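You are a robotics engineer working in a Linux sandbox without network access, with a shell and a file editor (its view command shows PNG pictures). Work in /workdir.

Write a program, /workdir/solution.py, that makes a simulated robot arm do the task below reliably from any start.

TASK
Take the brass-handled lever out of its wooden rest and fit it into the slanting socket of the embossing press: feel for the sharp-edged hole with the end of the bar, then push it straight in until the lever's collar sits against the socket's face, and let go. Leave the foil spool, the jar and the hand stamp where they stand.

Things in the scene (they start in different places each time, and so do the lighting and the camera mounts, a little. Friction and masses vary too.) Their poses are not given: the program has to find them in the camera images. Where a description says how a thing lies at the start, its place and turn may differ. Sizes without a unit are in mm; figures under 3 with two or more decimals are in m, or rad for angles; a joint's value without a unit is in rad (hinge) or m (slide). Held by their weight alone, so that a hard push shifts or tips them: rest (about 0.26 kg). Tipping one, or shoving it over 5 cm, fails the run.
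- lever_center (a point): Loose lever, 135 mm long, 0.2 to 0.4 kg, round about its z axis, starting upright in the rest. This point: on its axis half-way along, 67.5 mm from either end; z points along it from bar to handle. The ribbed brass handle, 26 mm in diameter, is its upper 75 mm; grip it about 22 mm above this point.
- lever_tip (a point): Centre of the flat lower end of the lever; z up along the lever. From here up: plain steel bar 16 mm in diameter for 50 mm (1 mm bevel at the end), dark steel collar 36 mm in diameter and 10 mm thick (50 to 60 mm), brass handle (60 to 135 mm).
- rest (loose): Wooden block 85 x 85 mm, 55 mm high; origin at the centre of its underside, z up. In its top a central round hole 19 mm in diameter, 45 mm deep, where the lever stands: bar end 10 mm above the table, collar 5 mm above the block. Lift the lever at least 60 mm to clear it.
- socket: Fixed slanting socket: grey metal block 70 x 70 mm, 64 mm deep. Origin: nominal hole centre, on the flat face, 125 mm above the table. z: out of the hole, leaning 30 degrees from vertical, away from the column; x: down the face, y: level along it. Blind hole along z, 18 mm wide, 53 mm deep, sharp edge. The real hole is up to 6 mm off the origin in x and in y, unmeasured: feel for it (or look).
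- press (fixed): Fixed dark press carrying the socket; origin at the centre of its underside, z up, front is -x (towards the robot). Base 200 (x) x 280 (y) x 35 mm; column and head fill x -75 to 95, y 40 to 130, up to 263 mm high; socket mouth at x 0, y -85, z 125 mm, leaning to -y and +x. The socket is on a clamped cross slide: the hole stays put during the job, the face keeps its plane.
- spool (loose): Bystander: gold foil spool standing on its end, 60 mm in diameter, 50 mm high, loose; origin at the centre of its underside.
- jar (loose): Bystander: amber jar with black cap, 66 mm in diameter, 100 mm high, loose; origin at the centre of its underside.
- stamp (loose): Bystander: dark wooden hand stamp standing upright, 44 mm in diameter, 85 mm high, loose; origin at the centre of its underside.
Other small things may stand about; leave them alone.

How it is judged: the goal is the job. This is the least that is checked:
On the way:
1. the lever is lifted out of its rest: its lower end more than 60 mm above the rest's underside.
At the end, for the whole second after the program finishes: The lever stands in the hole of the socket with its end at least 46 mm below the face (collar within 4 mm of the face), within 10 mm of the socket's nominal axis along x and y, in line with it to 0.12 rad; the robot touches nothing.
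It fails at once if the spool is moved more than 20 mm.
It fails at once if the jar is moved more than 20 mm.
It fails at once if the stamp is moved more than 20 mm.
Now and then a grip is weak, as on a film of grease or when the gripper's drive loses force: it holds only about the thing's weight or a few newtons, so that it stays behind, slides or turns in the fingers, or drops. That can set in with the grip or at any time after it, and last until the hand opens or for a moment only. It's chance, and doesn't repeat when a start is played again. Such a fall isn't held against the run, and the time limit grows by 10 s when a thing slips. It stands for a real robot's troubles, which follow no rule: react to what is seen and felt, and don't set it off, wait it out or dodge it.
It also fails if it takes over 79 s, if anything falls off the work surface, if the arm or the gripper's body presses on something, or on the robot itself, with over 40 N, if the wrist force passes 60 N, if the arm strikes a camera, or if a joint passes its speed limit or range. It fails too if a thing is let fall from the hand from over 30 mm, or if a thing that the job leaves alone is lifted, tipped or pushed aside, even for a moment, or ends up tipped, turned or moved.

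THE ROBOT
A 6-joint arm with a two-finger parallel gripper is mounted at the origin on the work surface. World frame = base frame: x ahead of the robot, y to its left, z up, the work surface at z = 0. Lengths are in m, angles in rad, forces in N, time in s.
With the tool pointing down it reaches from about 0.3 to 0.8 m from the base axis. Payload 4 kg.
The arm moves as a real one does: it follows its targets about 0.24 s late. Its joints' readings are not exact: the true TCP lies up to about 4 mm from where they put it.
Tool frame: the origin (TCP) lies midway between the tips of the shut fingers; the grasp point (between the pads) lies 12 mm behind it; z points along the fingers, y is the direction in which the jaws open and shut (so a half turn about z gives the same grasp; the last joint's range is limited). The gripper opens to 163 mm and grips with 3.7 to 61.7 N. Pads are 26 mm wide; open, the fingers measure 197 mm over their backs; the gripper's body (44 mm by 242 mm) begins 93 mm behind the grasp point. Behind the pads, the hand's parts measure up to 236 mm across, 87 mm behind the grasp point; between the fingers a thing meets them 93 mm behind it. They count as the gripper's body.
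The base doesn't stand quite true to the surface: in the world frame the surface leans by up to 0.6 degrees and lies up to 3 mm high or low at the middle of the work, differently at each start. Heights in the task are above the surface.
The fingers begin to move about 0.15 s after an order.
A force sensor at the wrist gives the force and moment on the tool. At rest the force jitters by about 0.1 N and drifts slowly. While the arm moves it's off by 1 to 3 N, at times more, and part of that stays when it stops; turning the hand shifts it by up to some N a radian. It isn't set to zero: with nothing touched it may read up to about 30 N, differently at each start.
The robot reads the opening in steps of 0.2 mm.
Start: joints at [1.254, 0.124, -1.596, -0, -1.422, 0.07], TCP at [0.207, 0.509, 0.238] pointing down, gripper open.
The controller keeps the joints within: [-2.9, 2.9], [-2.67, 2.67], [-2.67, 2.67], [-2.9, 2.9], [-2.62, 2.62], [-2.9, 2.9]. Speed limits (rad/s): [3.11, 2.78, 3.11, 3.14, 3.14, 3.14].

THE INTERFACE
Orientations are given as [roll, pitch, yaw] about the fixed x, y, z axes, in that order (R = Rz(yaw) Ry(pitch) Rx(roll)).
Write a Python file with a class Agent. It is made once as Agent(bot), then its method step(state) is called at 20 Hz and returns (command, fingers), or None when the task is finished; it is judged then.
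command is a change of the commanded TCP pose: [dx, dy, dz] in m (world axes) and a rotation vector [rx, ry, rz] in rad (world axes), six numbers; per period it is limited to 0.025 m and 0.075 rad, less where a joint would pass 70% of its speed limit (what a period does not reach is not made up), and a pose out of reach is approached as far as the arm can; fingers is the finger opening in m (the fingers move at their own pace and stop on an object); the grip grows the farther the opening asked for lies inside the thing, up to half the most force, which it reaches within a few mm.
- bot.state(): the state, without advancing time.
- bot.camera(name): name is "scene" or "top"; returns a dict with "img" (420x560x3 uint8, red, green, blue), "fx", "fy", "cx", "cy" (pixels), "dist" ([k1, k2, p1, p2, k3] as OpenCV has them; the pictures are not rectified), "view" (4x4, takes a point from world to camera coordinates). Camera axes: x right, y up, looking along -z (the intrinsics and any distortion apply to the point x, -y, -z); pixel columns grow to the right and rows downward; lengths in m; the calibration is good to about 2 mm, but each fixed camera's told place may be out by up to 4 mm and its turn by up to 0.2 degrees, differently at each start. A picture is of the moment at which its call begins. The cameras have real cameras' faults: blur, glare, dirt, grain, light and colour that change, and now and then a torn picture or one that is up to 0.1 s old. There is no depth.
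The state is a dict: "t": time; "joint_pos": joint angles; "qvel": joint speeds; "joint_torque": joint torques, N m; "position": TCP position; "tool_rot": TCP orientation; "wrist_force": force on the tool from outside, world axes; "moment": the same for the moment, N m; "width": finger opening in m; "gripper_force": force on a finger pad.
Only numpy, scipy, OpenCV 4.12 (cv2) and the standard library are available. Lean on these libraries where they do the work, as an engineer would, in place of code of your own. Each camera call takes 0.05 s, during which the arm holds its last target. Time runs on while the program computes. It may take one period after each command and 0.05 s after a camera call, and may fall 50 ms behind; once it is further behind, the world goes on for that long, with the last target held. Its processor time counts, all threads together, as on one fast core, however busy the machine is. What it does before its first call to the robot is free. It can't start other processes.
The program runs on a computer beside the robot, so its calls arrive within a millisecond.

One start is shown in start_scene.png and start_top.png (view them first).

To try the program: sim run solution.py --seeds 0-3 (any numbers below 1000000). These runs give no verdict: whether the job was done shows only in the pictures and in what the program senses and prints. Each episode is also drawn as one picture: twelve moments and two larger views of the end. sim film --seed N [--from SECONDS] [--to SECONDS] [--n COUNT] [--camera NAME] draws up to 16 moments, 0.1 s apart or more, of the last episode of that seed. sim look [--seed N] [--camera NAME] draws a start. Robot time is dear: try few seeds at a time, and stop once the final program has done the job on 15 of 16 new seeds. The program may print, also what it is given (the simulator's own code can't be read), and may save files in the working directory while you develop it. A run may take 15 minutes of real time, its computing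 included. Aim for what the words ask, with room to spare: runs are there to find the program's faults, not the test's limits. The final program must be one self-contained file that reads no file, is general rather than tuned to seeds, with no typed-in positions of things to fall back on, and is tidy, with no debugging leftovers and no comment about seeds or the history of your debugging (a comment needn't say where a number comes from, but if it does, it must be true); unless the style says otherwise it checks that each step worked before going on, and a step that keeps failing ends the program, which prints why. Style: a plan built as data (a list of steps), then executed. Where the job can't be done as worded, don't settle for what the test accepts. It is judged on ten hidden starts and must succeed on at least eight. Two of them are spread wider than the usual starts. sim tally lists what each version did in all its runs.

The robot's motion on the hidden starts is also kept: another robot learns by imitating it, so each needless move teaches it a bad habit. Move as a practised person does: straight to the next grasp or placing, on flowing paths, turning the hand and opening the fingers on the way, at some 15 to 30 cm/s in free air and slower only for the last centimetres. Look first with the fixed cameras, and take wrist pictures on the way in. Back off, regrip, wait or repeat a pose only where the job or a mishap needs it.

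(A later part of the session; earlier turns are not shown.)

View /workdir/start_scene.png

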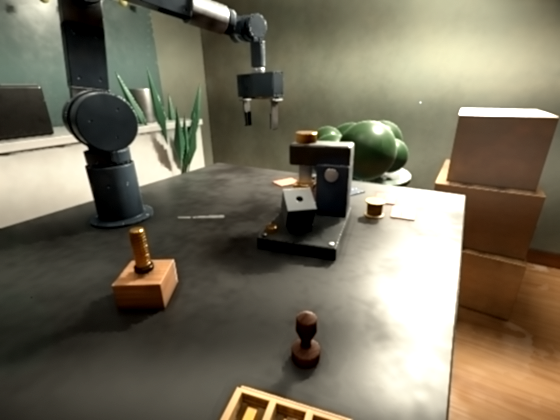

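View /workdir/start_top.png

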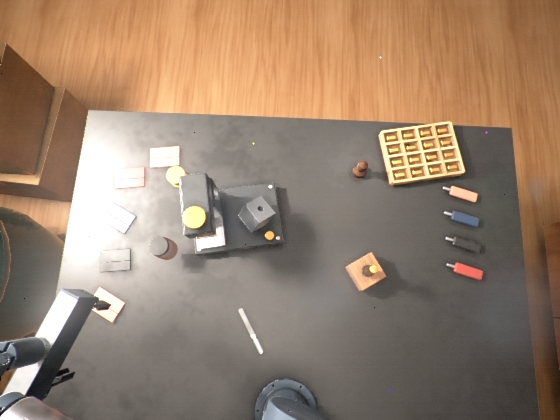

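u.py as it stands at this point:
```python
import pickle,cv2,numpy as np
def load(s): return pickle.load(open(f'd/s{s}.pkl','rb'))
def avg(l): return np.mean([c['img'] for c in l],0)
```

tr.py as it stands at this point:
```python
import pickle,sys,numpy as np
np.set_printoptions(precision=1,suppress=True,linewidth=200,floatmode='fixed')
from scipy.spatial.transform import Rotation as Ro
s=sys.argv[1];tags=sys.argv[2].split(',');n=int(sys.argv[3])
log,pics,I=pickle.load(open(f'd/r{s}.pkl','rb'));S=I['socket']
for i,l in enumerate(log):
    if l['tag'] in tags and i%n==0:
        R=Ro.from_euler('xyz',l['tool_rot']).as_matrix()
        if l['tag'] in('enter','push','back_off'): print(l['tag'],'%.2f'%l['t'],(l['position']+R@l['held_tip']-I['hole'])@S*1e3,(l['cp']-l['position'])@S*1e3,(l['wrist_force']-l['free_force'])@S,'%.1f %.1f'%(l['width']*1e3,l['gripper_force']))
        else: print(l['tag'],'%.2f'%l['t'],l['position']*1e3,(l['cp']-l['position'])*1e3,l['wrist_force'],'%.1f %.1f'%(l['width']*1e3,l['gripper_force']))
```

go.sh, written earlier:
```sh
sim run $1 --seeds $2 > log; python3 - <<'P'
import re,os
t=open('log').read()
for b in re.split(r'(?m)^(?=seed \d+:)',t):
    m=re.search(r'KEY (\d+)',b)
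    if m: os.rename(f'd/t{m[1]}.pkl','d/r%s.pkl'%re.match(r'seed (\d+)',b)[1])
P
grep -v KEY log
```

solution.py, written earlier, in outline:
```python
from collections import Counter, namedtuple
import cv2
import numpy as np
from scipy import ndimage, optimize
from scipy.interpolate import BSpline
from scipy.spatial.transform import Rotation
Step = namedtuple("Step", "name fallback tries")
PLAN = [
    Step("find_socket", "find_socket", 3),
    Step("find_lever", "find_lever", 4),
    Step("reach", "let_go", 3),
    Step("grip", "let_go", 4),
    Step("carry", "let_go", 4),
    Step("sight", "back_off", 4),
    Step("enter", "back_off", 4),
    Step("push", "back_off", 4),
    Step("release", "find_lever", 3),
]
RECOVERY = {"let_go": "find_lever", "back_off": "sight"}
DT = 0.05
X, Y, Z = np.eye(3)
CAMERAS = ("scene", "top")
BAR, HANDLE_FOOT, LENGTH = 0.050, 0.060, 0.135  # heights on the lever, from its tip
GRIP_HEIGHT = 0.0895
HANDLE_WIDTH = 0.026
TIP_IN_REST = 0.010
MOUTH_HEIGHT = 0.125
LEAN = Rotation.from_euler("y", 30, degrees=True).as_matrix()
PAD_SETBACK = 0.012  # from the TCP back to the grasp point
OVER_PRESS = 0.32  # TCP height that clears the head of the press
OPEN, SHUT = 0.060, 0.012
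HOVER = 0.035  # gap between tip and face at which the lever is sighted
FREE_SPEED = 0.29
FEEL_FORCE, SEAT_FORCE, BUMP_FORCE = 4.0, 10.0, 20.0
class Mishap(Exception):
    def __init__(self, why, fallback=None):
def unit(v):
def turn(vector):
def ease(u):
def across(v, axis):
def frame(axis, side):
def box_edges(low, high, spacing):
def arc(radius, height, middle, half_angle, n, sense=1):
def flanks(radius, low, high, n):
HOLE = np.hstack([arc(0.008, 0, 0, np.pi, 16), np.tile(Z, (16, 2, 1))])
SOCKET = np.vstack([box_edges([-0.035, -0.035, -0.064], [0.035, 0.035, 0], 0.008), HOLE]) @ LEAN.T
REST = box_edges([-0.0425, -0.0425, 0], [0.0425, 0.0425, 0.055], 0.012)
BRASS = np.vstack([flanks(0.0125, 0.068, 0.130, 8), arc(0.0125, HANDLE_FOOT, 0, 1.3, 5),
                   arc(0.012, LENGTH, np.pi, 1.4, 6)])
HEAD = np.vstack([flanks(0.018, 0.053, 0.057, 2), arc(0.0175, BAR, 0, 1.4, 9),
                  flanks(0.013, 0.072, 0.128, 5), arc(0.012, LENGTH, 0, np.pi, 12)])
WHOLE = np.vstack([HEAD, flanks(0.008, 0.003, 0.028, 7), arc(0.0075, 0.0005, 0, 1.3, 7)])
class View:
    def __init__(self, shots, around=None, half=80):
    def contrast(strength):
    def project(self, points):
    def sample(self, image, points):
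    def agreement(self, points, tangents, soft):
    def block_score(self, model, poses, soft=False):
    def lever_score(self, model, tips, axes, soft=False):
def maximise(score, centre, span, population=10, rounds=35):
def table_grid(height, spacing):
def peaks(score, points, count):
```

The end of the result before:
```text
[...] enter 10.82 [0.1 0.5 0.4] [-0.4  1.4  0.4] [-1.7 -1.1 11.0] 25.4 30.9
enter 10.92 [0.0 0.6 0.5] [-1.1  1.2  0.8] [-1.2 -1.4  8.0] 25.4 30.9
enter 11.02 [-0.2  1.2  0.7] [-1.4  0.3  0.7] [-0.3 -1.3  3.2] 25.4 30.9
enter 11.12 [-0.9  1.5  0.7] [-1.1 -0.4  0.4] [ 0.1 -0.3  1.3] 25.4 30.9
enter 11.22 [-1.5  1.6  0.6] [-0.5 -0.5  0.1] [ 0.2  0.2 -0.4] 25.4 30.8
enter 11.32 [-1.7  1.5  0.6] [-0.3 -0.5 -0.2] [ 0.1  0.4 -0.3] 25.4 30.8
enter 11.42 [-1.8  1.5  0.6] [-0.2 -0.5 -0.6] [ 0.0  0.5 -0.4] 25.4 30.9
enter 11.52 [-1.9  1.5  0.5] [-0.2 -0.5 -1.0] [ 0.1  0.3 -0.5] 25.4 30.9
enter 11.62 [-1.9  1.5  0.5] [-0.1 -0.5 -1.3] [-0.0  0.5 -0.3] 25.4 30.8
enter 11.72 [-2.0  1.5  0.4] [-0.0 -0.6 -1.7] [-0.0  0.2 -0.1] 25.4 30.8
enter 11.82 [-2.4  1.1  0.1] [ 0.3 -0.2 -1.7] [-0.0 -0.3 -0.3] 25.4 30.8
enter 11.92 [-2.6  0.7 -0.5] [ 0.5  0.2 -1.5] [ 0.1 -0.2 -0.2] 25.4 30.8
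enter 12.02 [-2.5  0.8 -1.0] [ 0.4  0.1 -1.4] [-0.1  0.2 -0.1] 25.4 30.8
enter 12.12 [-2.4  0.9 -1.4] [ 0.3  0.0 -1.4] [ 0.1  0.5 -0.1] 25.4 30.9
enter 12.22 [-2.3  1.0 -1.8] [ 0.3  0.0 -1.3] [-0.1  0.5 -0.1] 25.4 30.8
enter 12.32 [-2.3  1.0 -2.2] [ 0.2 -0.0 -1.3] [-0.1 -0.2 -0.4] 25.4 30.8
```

```bash
cd /workdir; bash go.sh dbg.py 6-17 | grep -v -e drawn -e printed -e ' socket \[' -e ' rest \[' | sed 's/(forces.*limit)//'
```

```text
seed 6: ran (18.32 s, 0.57 s of it while the program computed)
  peaks : {'wrist_N': 13.74, 'joint_speed': 0.24}
    sight [1.691 1.166 1.675 0.073] 0.6635543312358343
    feel 10.5667 [ 0.017  0.126 -0.325]
    push 13.0167 [-2.082 -1.631 -3.445]
    pushed 15.0667 [ -2.725   0.997 -50.132] [ 0.465 -2.936 11.192]
    gap [ 1.175  1.045 -0.556] 0.6063431246925828
    gap [ 1.988 -0.815 -4.955] 0.6481927087151262
    The lever is seated in the socket.
seed 7: ran (16.95 s, 0.6 s of it while the program computed)
  peaks : {'wrist_N': 11.7, 'joint_speed': 0.24}
    sight [ 0.367  0.622 -3.528  0.014] 0.7330809493725516
    push 11.55 [ 0.06  -0.068 -5.08 ]
    pushed 13.7 [ -0.044   0.127 -50.987] [-1.504 -1.996 12.578]
    gap [ 0.637 -0.697 -3.089] 0.7071209663423439
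    gap [ 1.952 -0.594 -0.964] 0.7090260405797189
    The lever is seated in the socket.
seed 8: ran (40.41 s, 0.66 s of it while the program computed)
  peaks : {'wrist_N': 18.51, 'joint_speed': 0.24}
    sight [-2.146 -1.18  -0.673 -0.093] 0.7204304770212108
    feel 11.025 [0.008 0.064 0.201]
    25.0 s, enter: the tip has not found the hole
    sight [ 0.703 -0.287 -0.355  0.006] 0.7263066565522793
    feel 28.125 [ 0.423 -0.191 -0.12 ]
    push 35.075 [-3.055  3.656 -3.145]
    pushed 37.125 [ -2.729   2.569 -49.879] [-0.361 -3.312 10.718]
    gap [-1.995  1.996 -2.398] 0.7064941961746831
    gap [ 0.858  1.009 -2.255] 0.8505172615191539
    The lever is seated in the socket.
seed 9: ran (22.37 s, 0.62 s of it while the program computed)
  peaks : {'wrist_N': 13.64, 'joint_speed': 0.65}
    sight [ 4.627 -4.078 -1.477 -0.074] 0.47021891833198953
    feel 10.4667 [ 0.283  0.027 -2.291]
    push 16.7167 [-3.442  3.956 -5.436]
    pushed 19.0167 [ -2.929   3.983 -52.111] [ 0.685 -0.705 12.099]
    gap [-0.383  0.795 -0.196] 0.6305175345147691
    gap [ 1.999  1.474 -1.08 ] 0.6342203345059727
    The lever is seated in the socket.
seed 10: ran (18.42 s, 0.42 s of it while the program computed)
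  peaks : {'wrist_N': 13.83, 'joint_speed': 0.24}
    sight [-7.105  1.21  -3.655 -0.018] 0.6895766946501706
    feel 10.375 [-0.064  0.078 -1.11 ]
    push 12.625 [-2.623 -1.615 -4.167]
    pushed 15.225 [ -0.738  -0.641 -49.714] [ 2.156 -1.697 10.318]
    gap [-1.972 -0.686 -1.541] 0.7087339828814765
    gap [ 1.987 -0.611 -2.235] 0.8630625212681391
    The lever is seated in the socket.
seed 11: ran (15.25 s, 0.5 s of it while the program computed)
  peaks : {'wrist_N': 17.95, 'joint_speed': 0.27}
    sight [-1.104  2.28  -3.527 -0.015] 0.7331959859081488
    push 10.05 [-0.01  -0.004 -5.131]
    pushed 12.0 [  0.319   0.487 -50.397] [ 0.52  -0.581 13.307]
    gap [-0.912 -1.642 -2.005] 0.7415328067926621
    gap [ 1.997  0.113 -1.175] 0.8002639220589296
    The lever is seated in the socket.
seed 12: ran (16.29 s, 0.59 s of it while the program computed)
  peaks : {'wrist_N': 18.17, 'joint_speed': 0.23}
    sight [-3.476  0.679 -1.901  0.035] 0.7122065032445614
    push 11.175 [-0.042 -0.003 -5.015]
    pushed 13.025 [  0.29    0.3   -49.654] [-0.648 -2.215 13.552]
    gap [-1.475  1.369 -0.899] 0.8316151660259894
    gap [ 1.992 -0.168  0.74 ] 0.8574435757276313
    The lever is seated in the socket.
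seed 13: ran (15.81 s, 0.56 s of it while the program computed)
  peaks : {'wrist_N': 12.22, 'joint_speed': 0.34}
    sight [ 0.122  0.543 -1.257  0.064] 0.6527170298313804
    push 10.6083 [ 0.039 -0.047 -5.228]
    pushed 12.5083 [  0.448   0.145 -49.632] [-0.554 -0.481 12.627]
    gap [ 0.748 -0.61  -2.373] 0.7138876162638588
    gap [ 1.993 -0.511 -1.145] 0.7855053760541477
    The lever is seated in the socket.
seed 14: ran (15.32 s, 0.47 s of it while the program computed)
  peaks : {'wrist_N': 12.86, 'joint_speed': 0.27}
    sight [ 0.917  0.188 -0.42  -0.037] 0.5908989628242253
    feel 9.3667 [0.004 0.219 1.517]
    push 10.1167 [ 0.744  0.617 -1.531]
    pushed 12.0667 [ -0.126  -0.051 -47.92 ] [-1.609 -2.449 13.412]
    gap [-1.276  0.343 -1.661] 0.7692993019740477
    gap [1.408 0.856 0.265] 0.7557944665263185
    The lever is seated in the socket.
seed 15: ran (16.21 s, 0.51 s of it while the program computed)
  peaks : {'wrist_N': 15.18, 'joint_speed': 0.24}
    sight [-0.93   0.969 -4.926  0.076] 0.6582914596403626
    push 11.0083 [-0.009 -0.007 -5.396]
    pushed 12.9583 [  0.215   0.22  -50.533] [ 0.227 -0.979 10.015]
    gap [-0.333 -0.66  -0.806] 0.8892560914133236
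    gap [ 1.99  -0.147 -0.931] 0.8966194973900123
    The lever is seated in the socket.
seed 16: ran (15.88 s, 0.48 s of it while the program computed)
  peaks : {'wrist_N': 19.4, 'joint_speed': 0.22}
    sight [-0.805  0.837  1.384  0.026] 0.756707203099706
    push 10.8833 [-0.02  -0.01  -5.297]
    pushed 12.6833 [  0.177   0.285 -49.76 ] [-0.229 -1.967 14.706]
    gap [-0.415  0.4   -0.44 ] 0.7541689783586089
    gap [ 1.953  0.8   -1.076] 0.8481489796039106
    The lever is seated in the socket.
seed 17: ran (16.08 s, 0.53 s of it while the program computed)
  peaks : {'wrist_N': 12.24, 'joint_speed': 0.29}
    sight [-2.001 -0.313 -4.798 -0.038] 0.656851823013621
    push 10.725 [ 0.04  -0.06  -5.298]
    pushed 12.775 [  0.232   0.191 -50.56 ] [-1.767 -0.593 12.047]
    gap [ 1.986 -0.443 -1.843] 0.7669276390768064
    gap [ 1.998 -1.228 -2.778] 0.7234861526036205
    The lever is seated in the socket.
12 run
```

```bash
cd /workdir; cat > ev.py <<'E'
from u import *; import solution as S
from solution import X,Y,Z,unit
from scipy.spatial.transform import Rotation as Ro
np.set_printoptions(precision=2,suppress=True,linewidth=200)
def run(s): return pickle.load(open(f'd/r{s}.pkl','rb'))
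def groups(pics):
    return [(pics[i][0],pics[i][3],[[p[2] for p in pics[i:i+6] if p[1]==n] for n in S.CAMERAS]) for i in range(0,len(pics),6)]
def rot(l): return Ro.from_euler('xyz',l['tool_rot']).as_matrix()
def lpts(v,tip,a,m):
    side=unit(np.cross(a,v.eye-tip));return m[:,0]@np.stack([np.cross(side,a),side,a])+tip
def tile(v,c,pts,h=30,z=4):
    u=v.project(c).round().astype(int)-h
    im=cv2.getRectSubPix(v.img.astype('u1'),(2*h,2*h),(u[0]+h-.5,u[1]+h-.5))[...,::-1].astype('f4')
    im=(255*((im-im.min())/np.ptp(im))**.7).astype('u1');im=cv2.resize(im,None,fx=z,fy=z,interpolation=cv2.INTER_CUBIC)
    for q in v.project(pts): cv2.circle(im,tuple(((q-u+.5)*z).astype(int)),1,(0,0,255),-1)
    return im
if __name__=='__main__':
  T=[]
  for s in range(18):
    log,pics,I=run(s);q=np.array([l['joint_pos'] for l in log]);qv=np.array([l['qvel'] for l in log])
    print(s,q.min(0),q.max(0),abs(qv).max(0),min(l['gripper_force'] for l in log if l['tag'] in('carry','enter','push')))
    if s in(0,6,8,9,10,2):
        tag,i,sh=groups(pics)[1];l=log[i+1];R=rot(l);tip=log[i]['position']+R@l['held_tip'];a=R@l['held_axis']
        for x,h in zip(sh,I['shifts']):
            v=S.View(x);T.append(tile(v,I['hole']+.07*a+h,np.vstack([lpts(v,tip+h,a,S.WHOLE),S.HOLE[:,0]@I['socket'].T+I['hole']+h]),42,5))
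  cv2.imwrite('z.png',np.vstack([np.hstack(T[4*i:4*i+4]) for i in range(3)]))
E
python3 ev.py; python3 tr.py 8 enter 6 | head -60
```

View /workdir/z.png

```text
0 [-0.4  -0.29 -1.82 -0.   -1.77  0.05] [ 1.25  0.52 -1.11  0.46 -1.19  1.06] [0.71 0.54 0.41 0.47 0.49 0.47] 30.847227573394775
1 [-0.5  -0.31 -1.84 -0.   -1.99  0.04] [ 1.25  0.93 -0.58  0.4  -1.11  0.91] [0.72 0.65 0.84 0.32 0.51 0.36] 30.749056488275528
2 [-0.43 -0.29 -1.82 -0.   -1.76  0.05] [ 1.25  0.43 -1.25  0.43 -1.14  0.93] [0.71 0.47 0.57 0.53 0.7  0.5 ] 30.43187767267227
3 [-0.5  -0.31 -1.84 -0.   -1.79  0.05] [ 1.25  0.37 -1.35  0.39 -1.12  0.8 ] [0.72 0.44 0.44 0.38 0.57 0.35] 30.819168090820312
4 [-0.33 -0.26 -1.8  -0.   -1.7   0.05] [ 1.25  0.41 -1.25  0.49 -1.17  1.12] [0.69 0.51 0.36 0.5  0.48 0.54] 30.31244605779648
5 [-0.69 -0.35 -1.89 -0.   -1.8   0.05] [ 1.25  0.48 -1.21  0.42 -1.11  0.9 ] [0.75 0.48 0.55 0.37 0.52 0.35] 27.965032160282135
6 [-0.56 -0.33 -1.85 -0.   -1.88  0.04] [ 1.25  0.66 -0.96  0.4  -1.15  0.87] [0.73 0.5  0.63 0.4  0.58 0.33] 30.846984386444092
7 [-0.73 -0.36 -1.88 -0.   -1.91  0.05] [ 1.25  0.8  -0.77  0.42 -1.13  0.97] [0.75 0.57 0.7  0.36 0.5  0.32] 30.817487239837646
8 [-0.7  -0.36 -1.88 -0.   -1.86  0.03] [ 1.25  0.49 -1.2   0.33 -1.15  0.68] [0.75 0.5  0.38 0.29 0.48 0.31] 30.755581855773926
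9 [-0.28 -0.24 -1.79 -0.   -2.18  0.05] [ 1.25  1.22 -0.07  0.41 -1.15  0.92] [0.68 1.31 2.03 0.49 0.89 0.56] 30.643477141857147
10 [-0.59 -0.34 -1.86 -0.   -1.84  0.05] [ 1.25  0.58 -1.06  0.41 -1.15  0.89] [0.74 0.5  0.61 0.44 0.63 0.38] 27.827992737293243
11 [-0.57 -0.32 -2.05 -0.   -1.74  0.06] [ 1.25  0.2  -1.55  0.39 -1.1   0.88] [0.71 0.55 0.79 0.53 0.85 0.54] 30.311862230300903
12 [-0.4  -0.29 -1.82 -0.   -1.67  0.05] [ 1.25  0.44 -1.43  0.48 -1.18  1.05] [0.71 0.53 0.39 0.42 0.46 0.47] 30.847113132476807
13 [-0.46 -0.3  -1.83 -0.   -1.97  0.05] [ 1.25  0.86 -0.65  0.4  -1.17  0.91] [0.71 0.76 1.05 0.49 0.8  0.4 ] 30.74661612510681
14 [-0.22 -0.22 -1.77  0.   -1.89  0.04] [ 1.25  0.65 -0.96  0.37 -1.17  0.79] [0.67 0.54 0.8  0.48 0.85 0.41] 30.842535495758057
15 [-0.63 -0.35 -1.87 -0.   -1.79  0.04] [ 1.25  0.47 -1.19  0.41 -1.18  0.88] [0.75 0.55 0.42 0.43 0.55 0.38] 30.815151929855347
16 [-0.31 -0.25 -1.79 -0.   -1.73  0.05] [ 1.25  0.49 -1.27  0.45 -1.2   0.98] [0.68 0.55 0.43 0.45 0.47 0.48] 30.84264636039734
17 [-0.37 -0.27 -1.8  -0.   -1.97  0.04] [ 1.25  0.91 -0.58  0.42 -1.21  0.95] [0.69 0.62 0.9  0.5  0.75 0.41] 30.724813789129257
enter 9.57 [ 1.7  1.6 34.9] [ 0.4 -0.5 -2.2] [-0.1  0.0 -0.0] 25.4 30.8
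enter 9.88 [ 1.6  1.5 31.7] [ -0.5  -1.4 -14.2] [0.0 0.3 0.6] 25.4 30.8
enter 10.18 [ 0.3  0.4 16.6] [  0.3  -0.8 -12.4] [-0.4 -0.1  0.4] 25.4 30.8
enter 10.47 [-0.2  0.1  5.7] [ 0.8 -0.5 -3.8] [ 0.1  0.2 -0.0] 25.4 30.8
enter 10.78 [0.1 0.2 2.5] [ 0.5 -0.6 -3.3] [0.3 0.3 0.3] 25.4 30.8
enter 11.07 [0.1 0.1 0.1] [ 1.6 -0.2 -2.5] [-0.4 -0.2  7.5] 25.4 30.8
enter 11.38 [ 0.3  0.4 -0.0] [ 0.8  0.9 -0.9] [-1.0 -0.9 10.1] 25.4 30.8
enter 11.68 [ 0.1  0.7 -0.1] [-0.8  0.4  0.9] [-0.2 -1.9 10.2] 25.4 30.9
enter 11.97 [-0.7  0.7  0.1] [-1.2 -1.8  2.0] [ 1.0 -0.6  4.7] 25.4 30.8
enter 12.28 [-2.8  0.4  1.7] [ 0.8 -1.4 -0.7] [ 0.1 -0.0  0.5] 25.4 30.8
enter 12.57 [-3.0  0.5  2.2] [ 1.0 -1.5 -2.2] [0.2 0.0 0.4] 25.4 30.8
enter 12.88 [-3.7 -0.6  0.6] [ 1.5 -0.5 -1.5] [ 0.1 -0.1  0.2] 25.4 30.8
enter 13.18 [-3.0 -0.3  0.1] [ 2.1 -2.3 -1.3] [ 0.0 -0.5  5.7] 25.4 30.8
enter 13.47 [-2.1 -1.0  0.2] [ 4.3 -2.4 -0.4] [-0.5  0.6  5.0] 25.4 30.8
enter 13.78 [ 0.7 -2.8  0.2] [3.5 0.9 0.2] [-2.6  1.5 12.2] 25.4 30.8
enter 14.07 [ 3.7 -1.8  0.3] [1.1 2.9 1.3] [-0.9 -0.4  4.7] 25.4 30.8
enter 14.38 [ 5.4 -0.1  1.8] [-0.8  1.7 -1.1] [0.2 0.4 0.3] 25.4 30.8
enter 14.68 [4.6 1.0 1.5] [ 0.1  0.5 -1.9] [0.3 0.1 0.1] 25.4 30.8
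enter 14.97 [3.8 1.9 1.2] [ 0.8 -0.4 -2.7] [ 0.0 -0.1 -0.1] 25.4 30.8
enter 15.28 [4.3 2.4 0.2] [-0.5  0.3 -1.3] [-0.8 -0.3 12.9] 25.4 30.8
enter 15.57 [4.0 2.8 0.1] [-3.1  1.3  0.6] [-0.7 -2.9 19.9] 25.4 30.9
enter 15.88 [2.0 4.6 0.4] [-4.5 -0.9  1.5] [1.1 0.3 3.4] 25.4 30.8
enter 16.18 [-2.5  4.4  2.0] [-0.1 -0.8 -1.2] [ 0.3 -0.2  0.2] 25.4 30.8
enter 16.48 [-3.4  3.9  1.2] [ 0.8 -0.3 -1.4] [-0.1 -0.1  0.0] 25.4 30.8
enter 16.77 [-3.9  3.6  0.4] [ 0.8 -0.3 -1.5] [-0.2 -0.2  2.4] 25.4 30.8
enter 17.07 [-3.8  3.7  0.2] [-0.7 -2.6 -0.9] [0.3 0.1 7.8] 25.4 30.8
enter 17.38 [-5.4  2.6  0.2] [ 0.8 -4.7  0.3] [1.5 1.1 8.7] 25.4 30.8
enter 17.68 [-6.2  1.1  0.3] [ 3.3 -6.4  1.0] [-0.2  0.9  4.4] 25.4 30.8
enter 17.98 [-4.0 -4.3  1.0] [ 1.8 -1.9 -0.5] [ 0.5 -0.0  0.2] 25.4 30.8
enter 18.27 [-3.2 -5.9  0.8] [ 1.0 -0.4 -1.3] [0.2 0.5 0.0] 25.4 30.8
enter 18.57 [-3.2 -6.3  0.3] [ 2.8 -0.6 -1.5] [0.2 0.2 3.7] 25.4 30.8
enter 18.88 [-1.5 -6.4  0.4] [ 3.3 -0.4 -2.0] [-0.5  0.3  2.3] 25.4 30.8
enter 19.18 [ 0.8 -6.7  0.2] [ 3.9  1.1 -0.1] [-2.8  0.1 14.1] 25.4 30.8
enter 19.48 [ 4.3 -5.4  0.3] [2.5 2.2 1.2] [-1.2 -0.3  5.5] 25.4 30.8
enter 19.77 [ 6.6 -3.6  1.2] [ 0.3  0.7 -0.6] [ 0.0 -0.1  0.2] 25.4 30.8
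enter 20.07 [ 6.9 -3.3  1.5] [ 0.1  0.5 -2.0] [-0.3 -0.4 -0.0] 25.4 30.8
enter 20.38 [ 6.7 -3.1  1.4] [ 0.3  0.2 -2.9] [-0.2 -0.7  0.3] 25.4 30.8
enter 20.68 [ 7.0 -2.4  0.2] [ 0.4  0.9 -1.6] [-0.5 -0.6 12.6] 25.4 30.8
enter 20.98 [ 6.9 -1.9  0.2] [0.3 3.6 0.2] [-0.7 -3.4 14.2] 25.4 30.9
enter 21.27 [6.9 1.5 0.4] [-1.3  3.2  1.1] [ 0.8 -0.7  3.4] 25.4 30.8
enter 21.57 [4.9 4.9 1.1] [ 0.2  0.2 -0.7] [ 0.4 -0.0  0.0] 25.4 30.8
enter 21.88 [4.5 5.4 1.0] [ 0.6 -0.4 -1.6] [ 0.0 -0.4  0.1] 25.4 30.8
enter 22.18 [4.6 5.8 0.8] [ 0.6 -0.8 -2.5] [ 0.2 -0.6  0.4] 25.4 30.8
enter 22.48 [4.9 5.9 0.3] [-1.6  0.4 -0.7] [-0.0 -0.7  9.5] 25.4 30.8
enter 22.77 [3.2 7.1 0.4] [-3.0 -0.0  0.2] [ 1.1 -1.1  6.0] 25.4 30.8
enter 23.07 [-0.6  7.7  0.5] [-1.4 -0.9 -0.3] [-0.2 -0.1  0.9] 25.4 30.8
enter 23.38 [-2.6  7.2  0.5] [ 0.6 -0.5 -1.4] [ 0.1 -0.0  0.0] 25.4 30.8
enter 23.68 [-3.4  6.8  0.4] [-1.1 -1.3 -1.2] [1.1 0.7 6.5] 25.4 30.8
enter 23.98 [-5.2  5.7  0.4] [-1.2 -2.4 -0.2] [1.4 0.5 7.4] 25.4 30.8
enter 24.27 [-7.3  4.3  0.4] [-0.1 -3.9  0.4] [1.1 0.6 5.5] 25.4 30.8
enter 24.57 [-9.0  2.1  0.4] [ 1.7 -5.1  0.4] [0.3 0.6 2.3] 25.4 30.8
enter 24.88 [-8.7 -1.5  0.7] [ 1.3 -1.4 -0.8] [0.4 0.0 0.6] 25.4 30.8
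enter 26.68 [-8.6 -2.3 34.0] [ 1.3 -0.3 -2.0] [ 0.0 -0.2  0.0] 25.4 30.8
enter 26.98 [-7.3 -1.7 33.2] [  5.5   0.6 -15.3] [-0.3 -0.6  0.5] 25.4 30.8
enter 27.27 [-1.4 -1.8 17.7] [  2.2   1.4 -13.1] [-0.2 -0.1 -0.2] 25.4 30.8
enter 27.57 [ 0.1 -0.5  5.9] [ 0.7  0.1 -3.7] [-0.0 -0.6  0.0] 25.4 30.8
enter 27.88 [ 0.6 -0.2  2.1] [ 0.0 -0.1 -2.6] [-0.2 -0.6  0.2] 25.4 30.8
enter 28.18 [ 0.4 -0.1 -0.1] [ 1.2  0.3 -2.2] [-0.4 -1.3  4.1] 25.4 30.8
enter 28.48 [ 0.6  0.4 -0.2] [ 0.4  1.0 -1.0] [-0.7 -2.7  9.7] 25.4 30.9
enter 28.77 [ 0.3  0.7 -0.4] [-1.1  0.4  1.0] [-1.0 -3.4 14.0] 25.4 30.9
```

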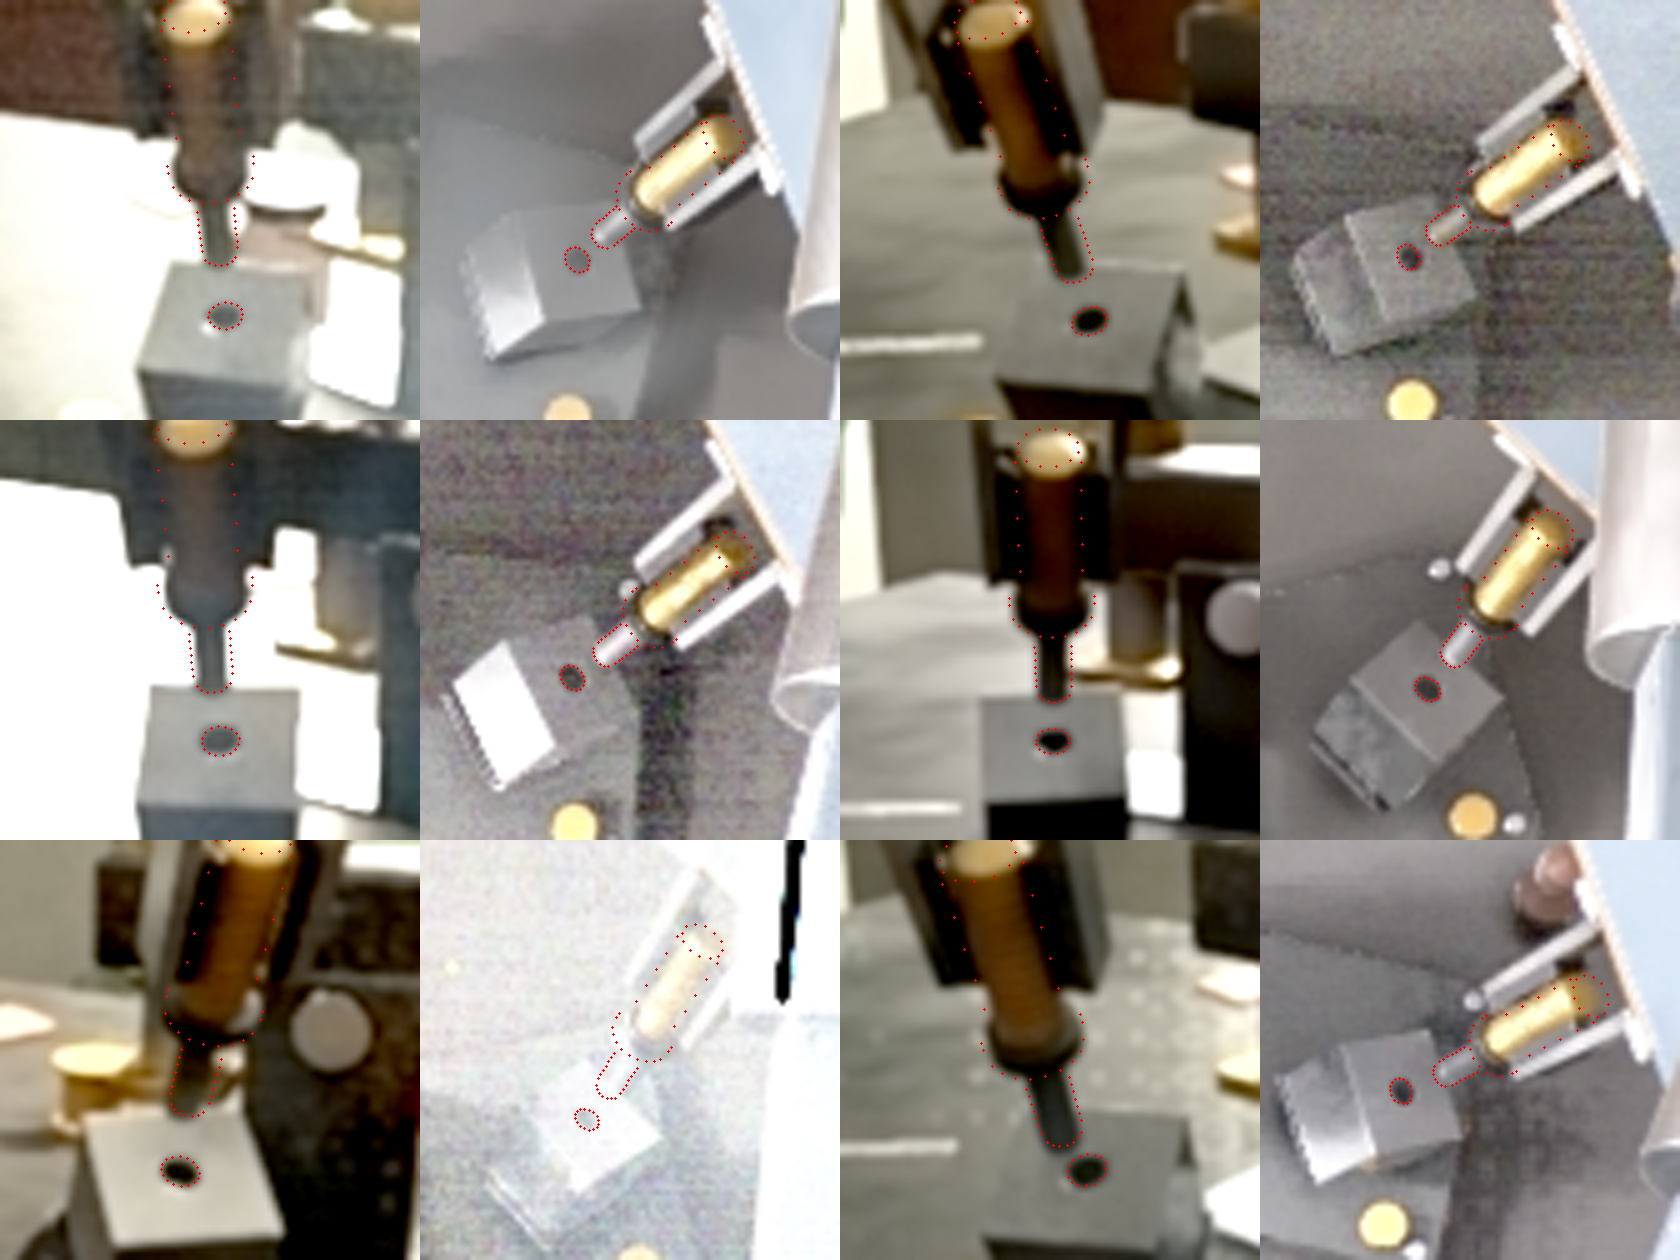

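```bash
cd /workdir; cat > ev2.py <<'E'
from ev import *
T=[]
for s in range(18):
    log,pics,I=run(s);G=groups(pics);K=I['socket'];hole=I['hole']
    tag,i,sh=[g for g in G if g[0]=='sight'][-1];l=log[i+1];R=rot(log[i]);tip=log[i]['position']+R@l['held_tip'];a=R@l['held_axis']
    tr=np.array([(m['position']+rot(m)@m['held_tip']-hole)@K for m in log if m['tag']=='push'])
    V=[S.View(x,log[i]['position']) for x in sh]
    def f(x,w=(1,1)):
        ax=unit(a+x[:,3:]@K[:,:2].T)
        return sum(k*v.lever_score(S.WHOLE,tip+x[:,:3]@K.T+h,ax) for k,v,h in zip(w,V,I['shifts']))/2
    x,sc=S.maximise(f,np.zeros(5),[.006,.006,.006,.08,.08],20,60)
    # hole centroid
    V0=[S.View(x) for x in G[0][2]];c=[]
    u=np.arange(-14,14.1,.5)*1e-3;gx,gy=np.meshgrid(u,u,indexing='ij')
    for v,h in zip(V0,I['shifts']):
        g=v.sample(v.img,hole+h+gx[...,None]*K[:,0]+gy[...,None]*K[:,1]).mean(2);r=np.hypot(gx,gy)
        bg=np.median(g[(r>.012)]);w=np.clip(bg-g-.25*(bg-g.min()),0,None)*(r<.012);c.append(np.array([(w*gx).sum(),(w*gy).sum()])/w.sum()*1e3)
    print(s,'truth',-tr[3,:2]*1e3,-tr[len(tr)//2,:2]*1e3,np.round(-50-tr[-1,2]*1e3,1),'| fit',x[:3]*1e3,x[3:]*57,round(sc,2),'| hole',*c)
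E
python3 ev2.py
```

```text
0 truth [ 2.11 -0.62] [ 2.19 -0.54] 0.1 | fit [ 0.35 -0.79 -0.62] [-1.44  0.55] 0.64 | hole [ 0.23 -0.48] [ 0.47 -0.61]
1 truth [-0.02  0.03] [0.38 0.25] -3.6 | fit [ 3.63  1.47 -2.2 ] [-2.51 -0.01] 0.65 | hole [-0.23  0.05] [0.02 0.69]
2 truth [-1.13 -1.32] [-0.99 -1.02] -0.0 | fit [-0.27 -3.19 -1.19] [-1.3   2.71] 0.67 | hole [-0.54  0.15] [ 1.82 -0.58]
3 truth [-0.6 -1.6] [ 0.27 -1.06] -0.8 | fit [ 0.16 -0.48 -1.86] [-1.39  0.42] 0.66 | hole [-0.66  0.34] [ 0.96 -0.22]
4 truth [-0.03 -0.07] [-0.    0.02] -0.1 | fit [-2.27  0.67 -0.75] [ 2.   -0.96] 0.64 | hole [ 0.22 -0.05] [0.37 0.65]
5 truth [ 2.1  -1.11] [ 2.07 -1.01] -2.1 | fit [ 4.41 -0.46 -2.62] [-4.48  0.35] 0.72 | hole [0.26 1.34] [0.58 0.73]
6 truth [1.78 1.62] [1.2 1. ] 0.1 | fit [ 0.71 -0.23 -1.73] [-1.85  0.52] 0.67 | hole [-0.94 -0.4 ] [-0.85 -0.46]
7 truth [-0.04 -0.04] [-0.09  0.12] 1.0 | fit [-0.11  1.04 -2.16] [-1.05 -0.5 ] 0.74 | hole [0.21 0.15] [0.09 0.32]
8 truth [ 2.95 -3.68] [ 3.   -2.94] -0.2 | fit [-0.09 -0.46  0.35] [0.32 0.65] 0.74 | hole [-0.29  0.78] [0.13 0.2 ]
9 truth [ 3.27 -4.08] [ 3.5  -3.92] 2.1 | fit [-2.45 -1.71 -2.34] [2.83 1.67] 0.51 | hole [ 0.57 -0.18] [-0.    0.98]
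10 truth [2.29 1.61] [1.92 1.03] -0.3 | fit [ 2.12 -0.14 -0.67] [-2.52  0.95] 0.73 | hole [0.47 0.38] [ 0.53 -1.  ]
11 truth [-0.06 -0.09] [0.02 0.  ] 0.3 | fit [-0.75  1.62 -0.51] [ 0.47 -1.32] 0.77 | hole [-0.11  0.31] [ 0.96 -0.99]
12 truth [-0.13  0.01] [-0.13  0.17] -0.4 | fit [ 0.99 -1.62 -0.91] [-1.37  1.25] 0.75 | hole [0.06 0.39] [-0.23  0.54]
13 truth [-0.11 -0.06] [-0.03 -0.08] -0.4 | fit [-0.72 -0.71 -1.9 ] [-0.44  1.11] 0.66 | hole [0.57 0.31] [1.21 0.56]
14 truth [-0.9  -0.52] [-0.49  0.35] -2.1 | fit [ 2.66 -0.77 -0.75] [-2.61  1.02] 0.62 | hole [-1.2  -1.35] [0.47 0.59]
15 truth [-0.05 -0.1 ] [0.03 0.03] 0.5 | fit [ 0.83 -1.38  0.08] [-2.06  1.65] 0.69 | hole [0.37 0.07] [0.88 0.41]
16 truth [-0.03 -0.1 ] [ 0.34 -0.35] -0.3 | fit [ 1.31 -0.58 -1.12] [-1.45  0.68] 0.78 | hole [0.24 0.6 ] [0.33 0.56]
17 truth [-0.11 -0.06] [0.03 0.05] 0.5 | fit [-1.98  0.29 -1.1 ] [1.8  0.03] 0.67 | hole [0.09 0.24] [-0.14 -0.56]
```

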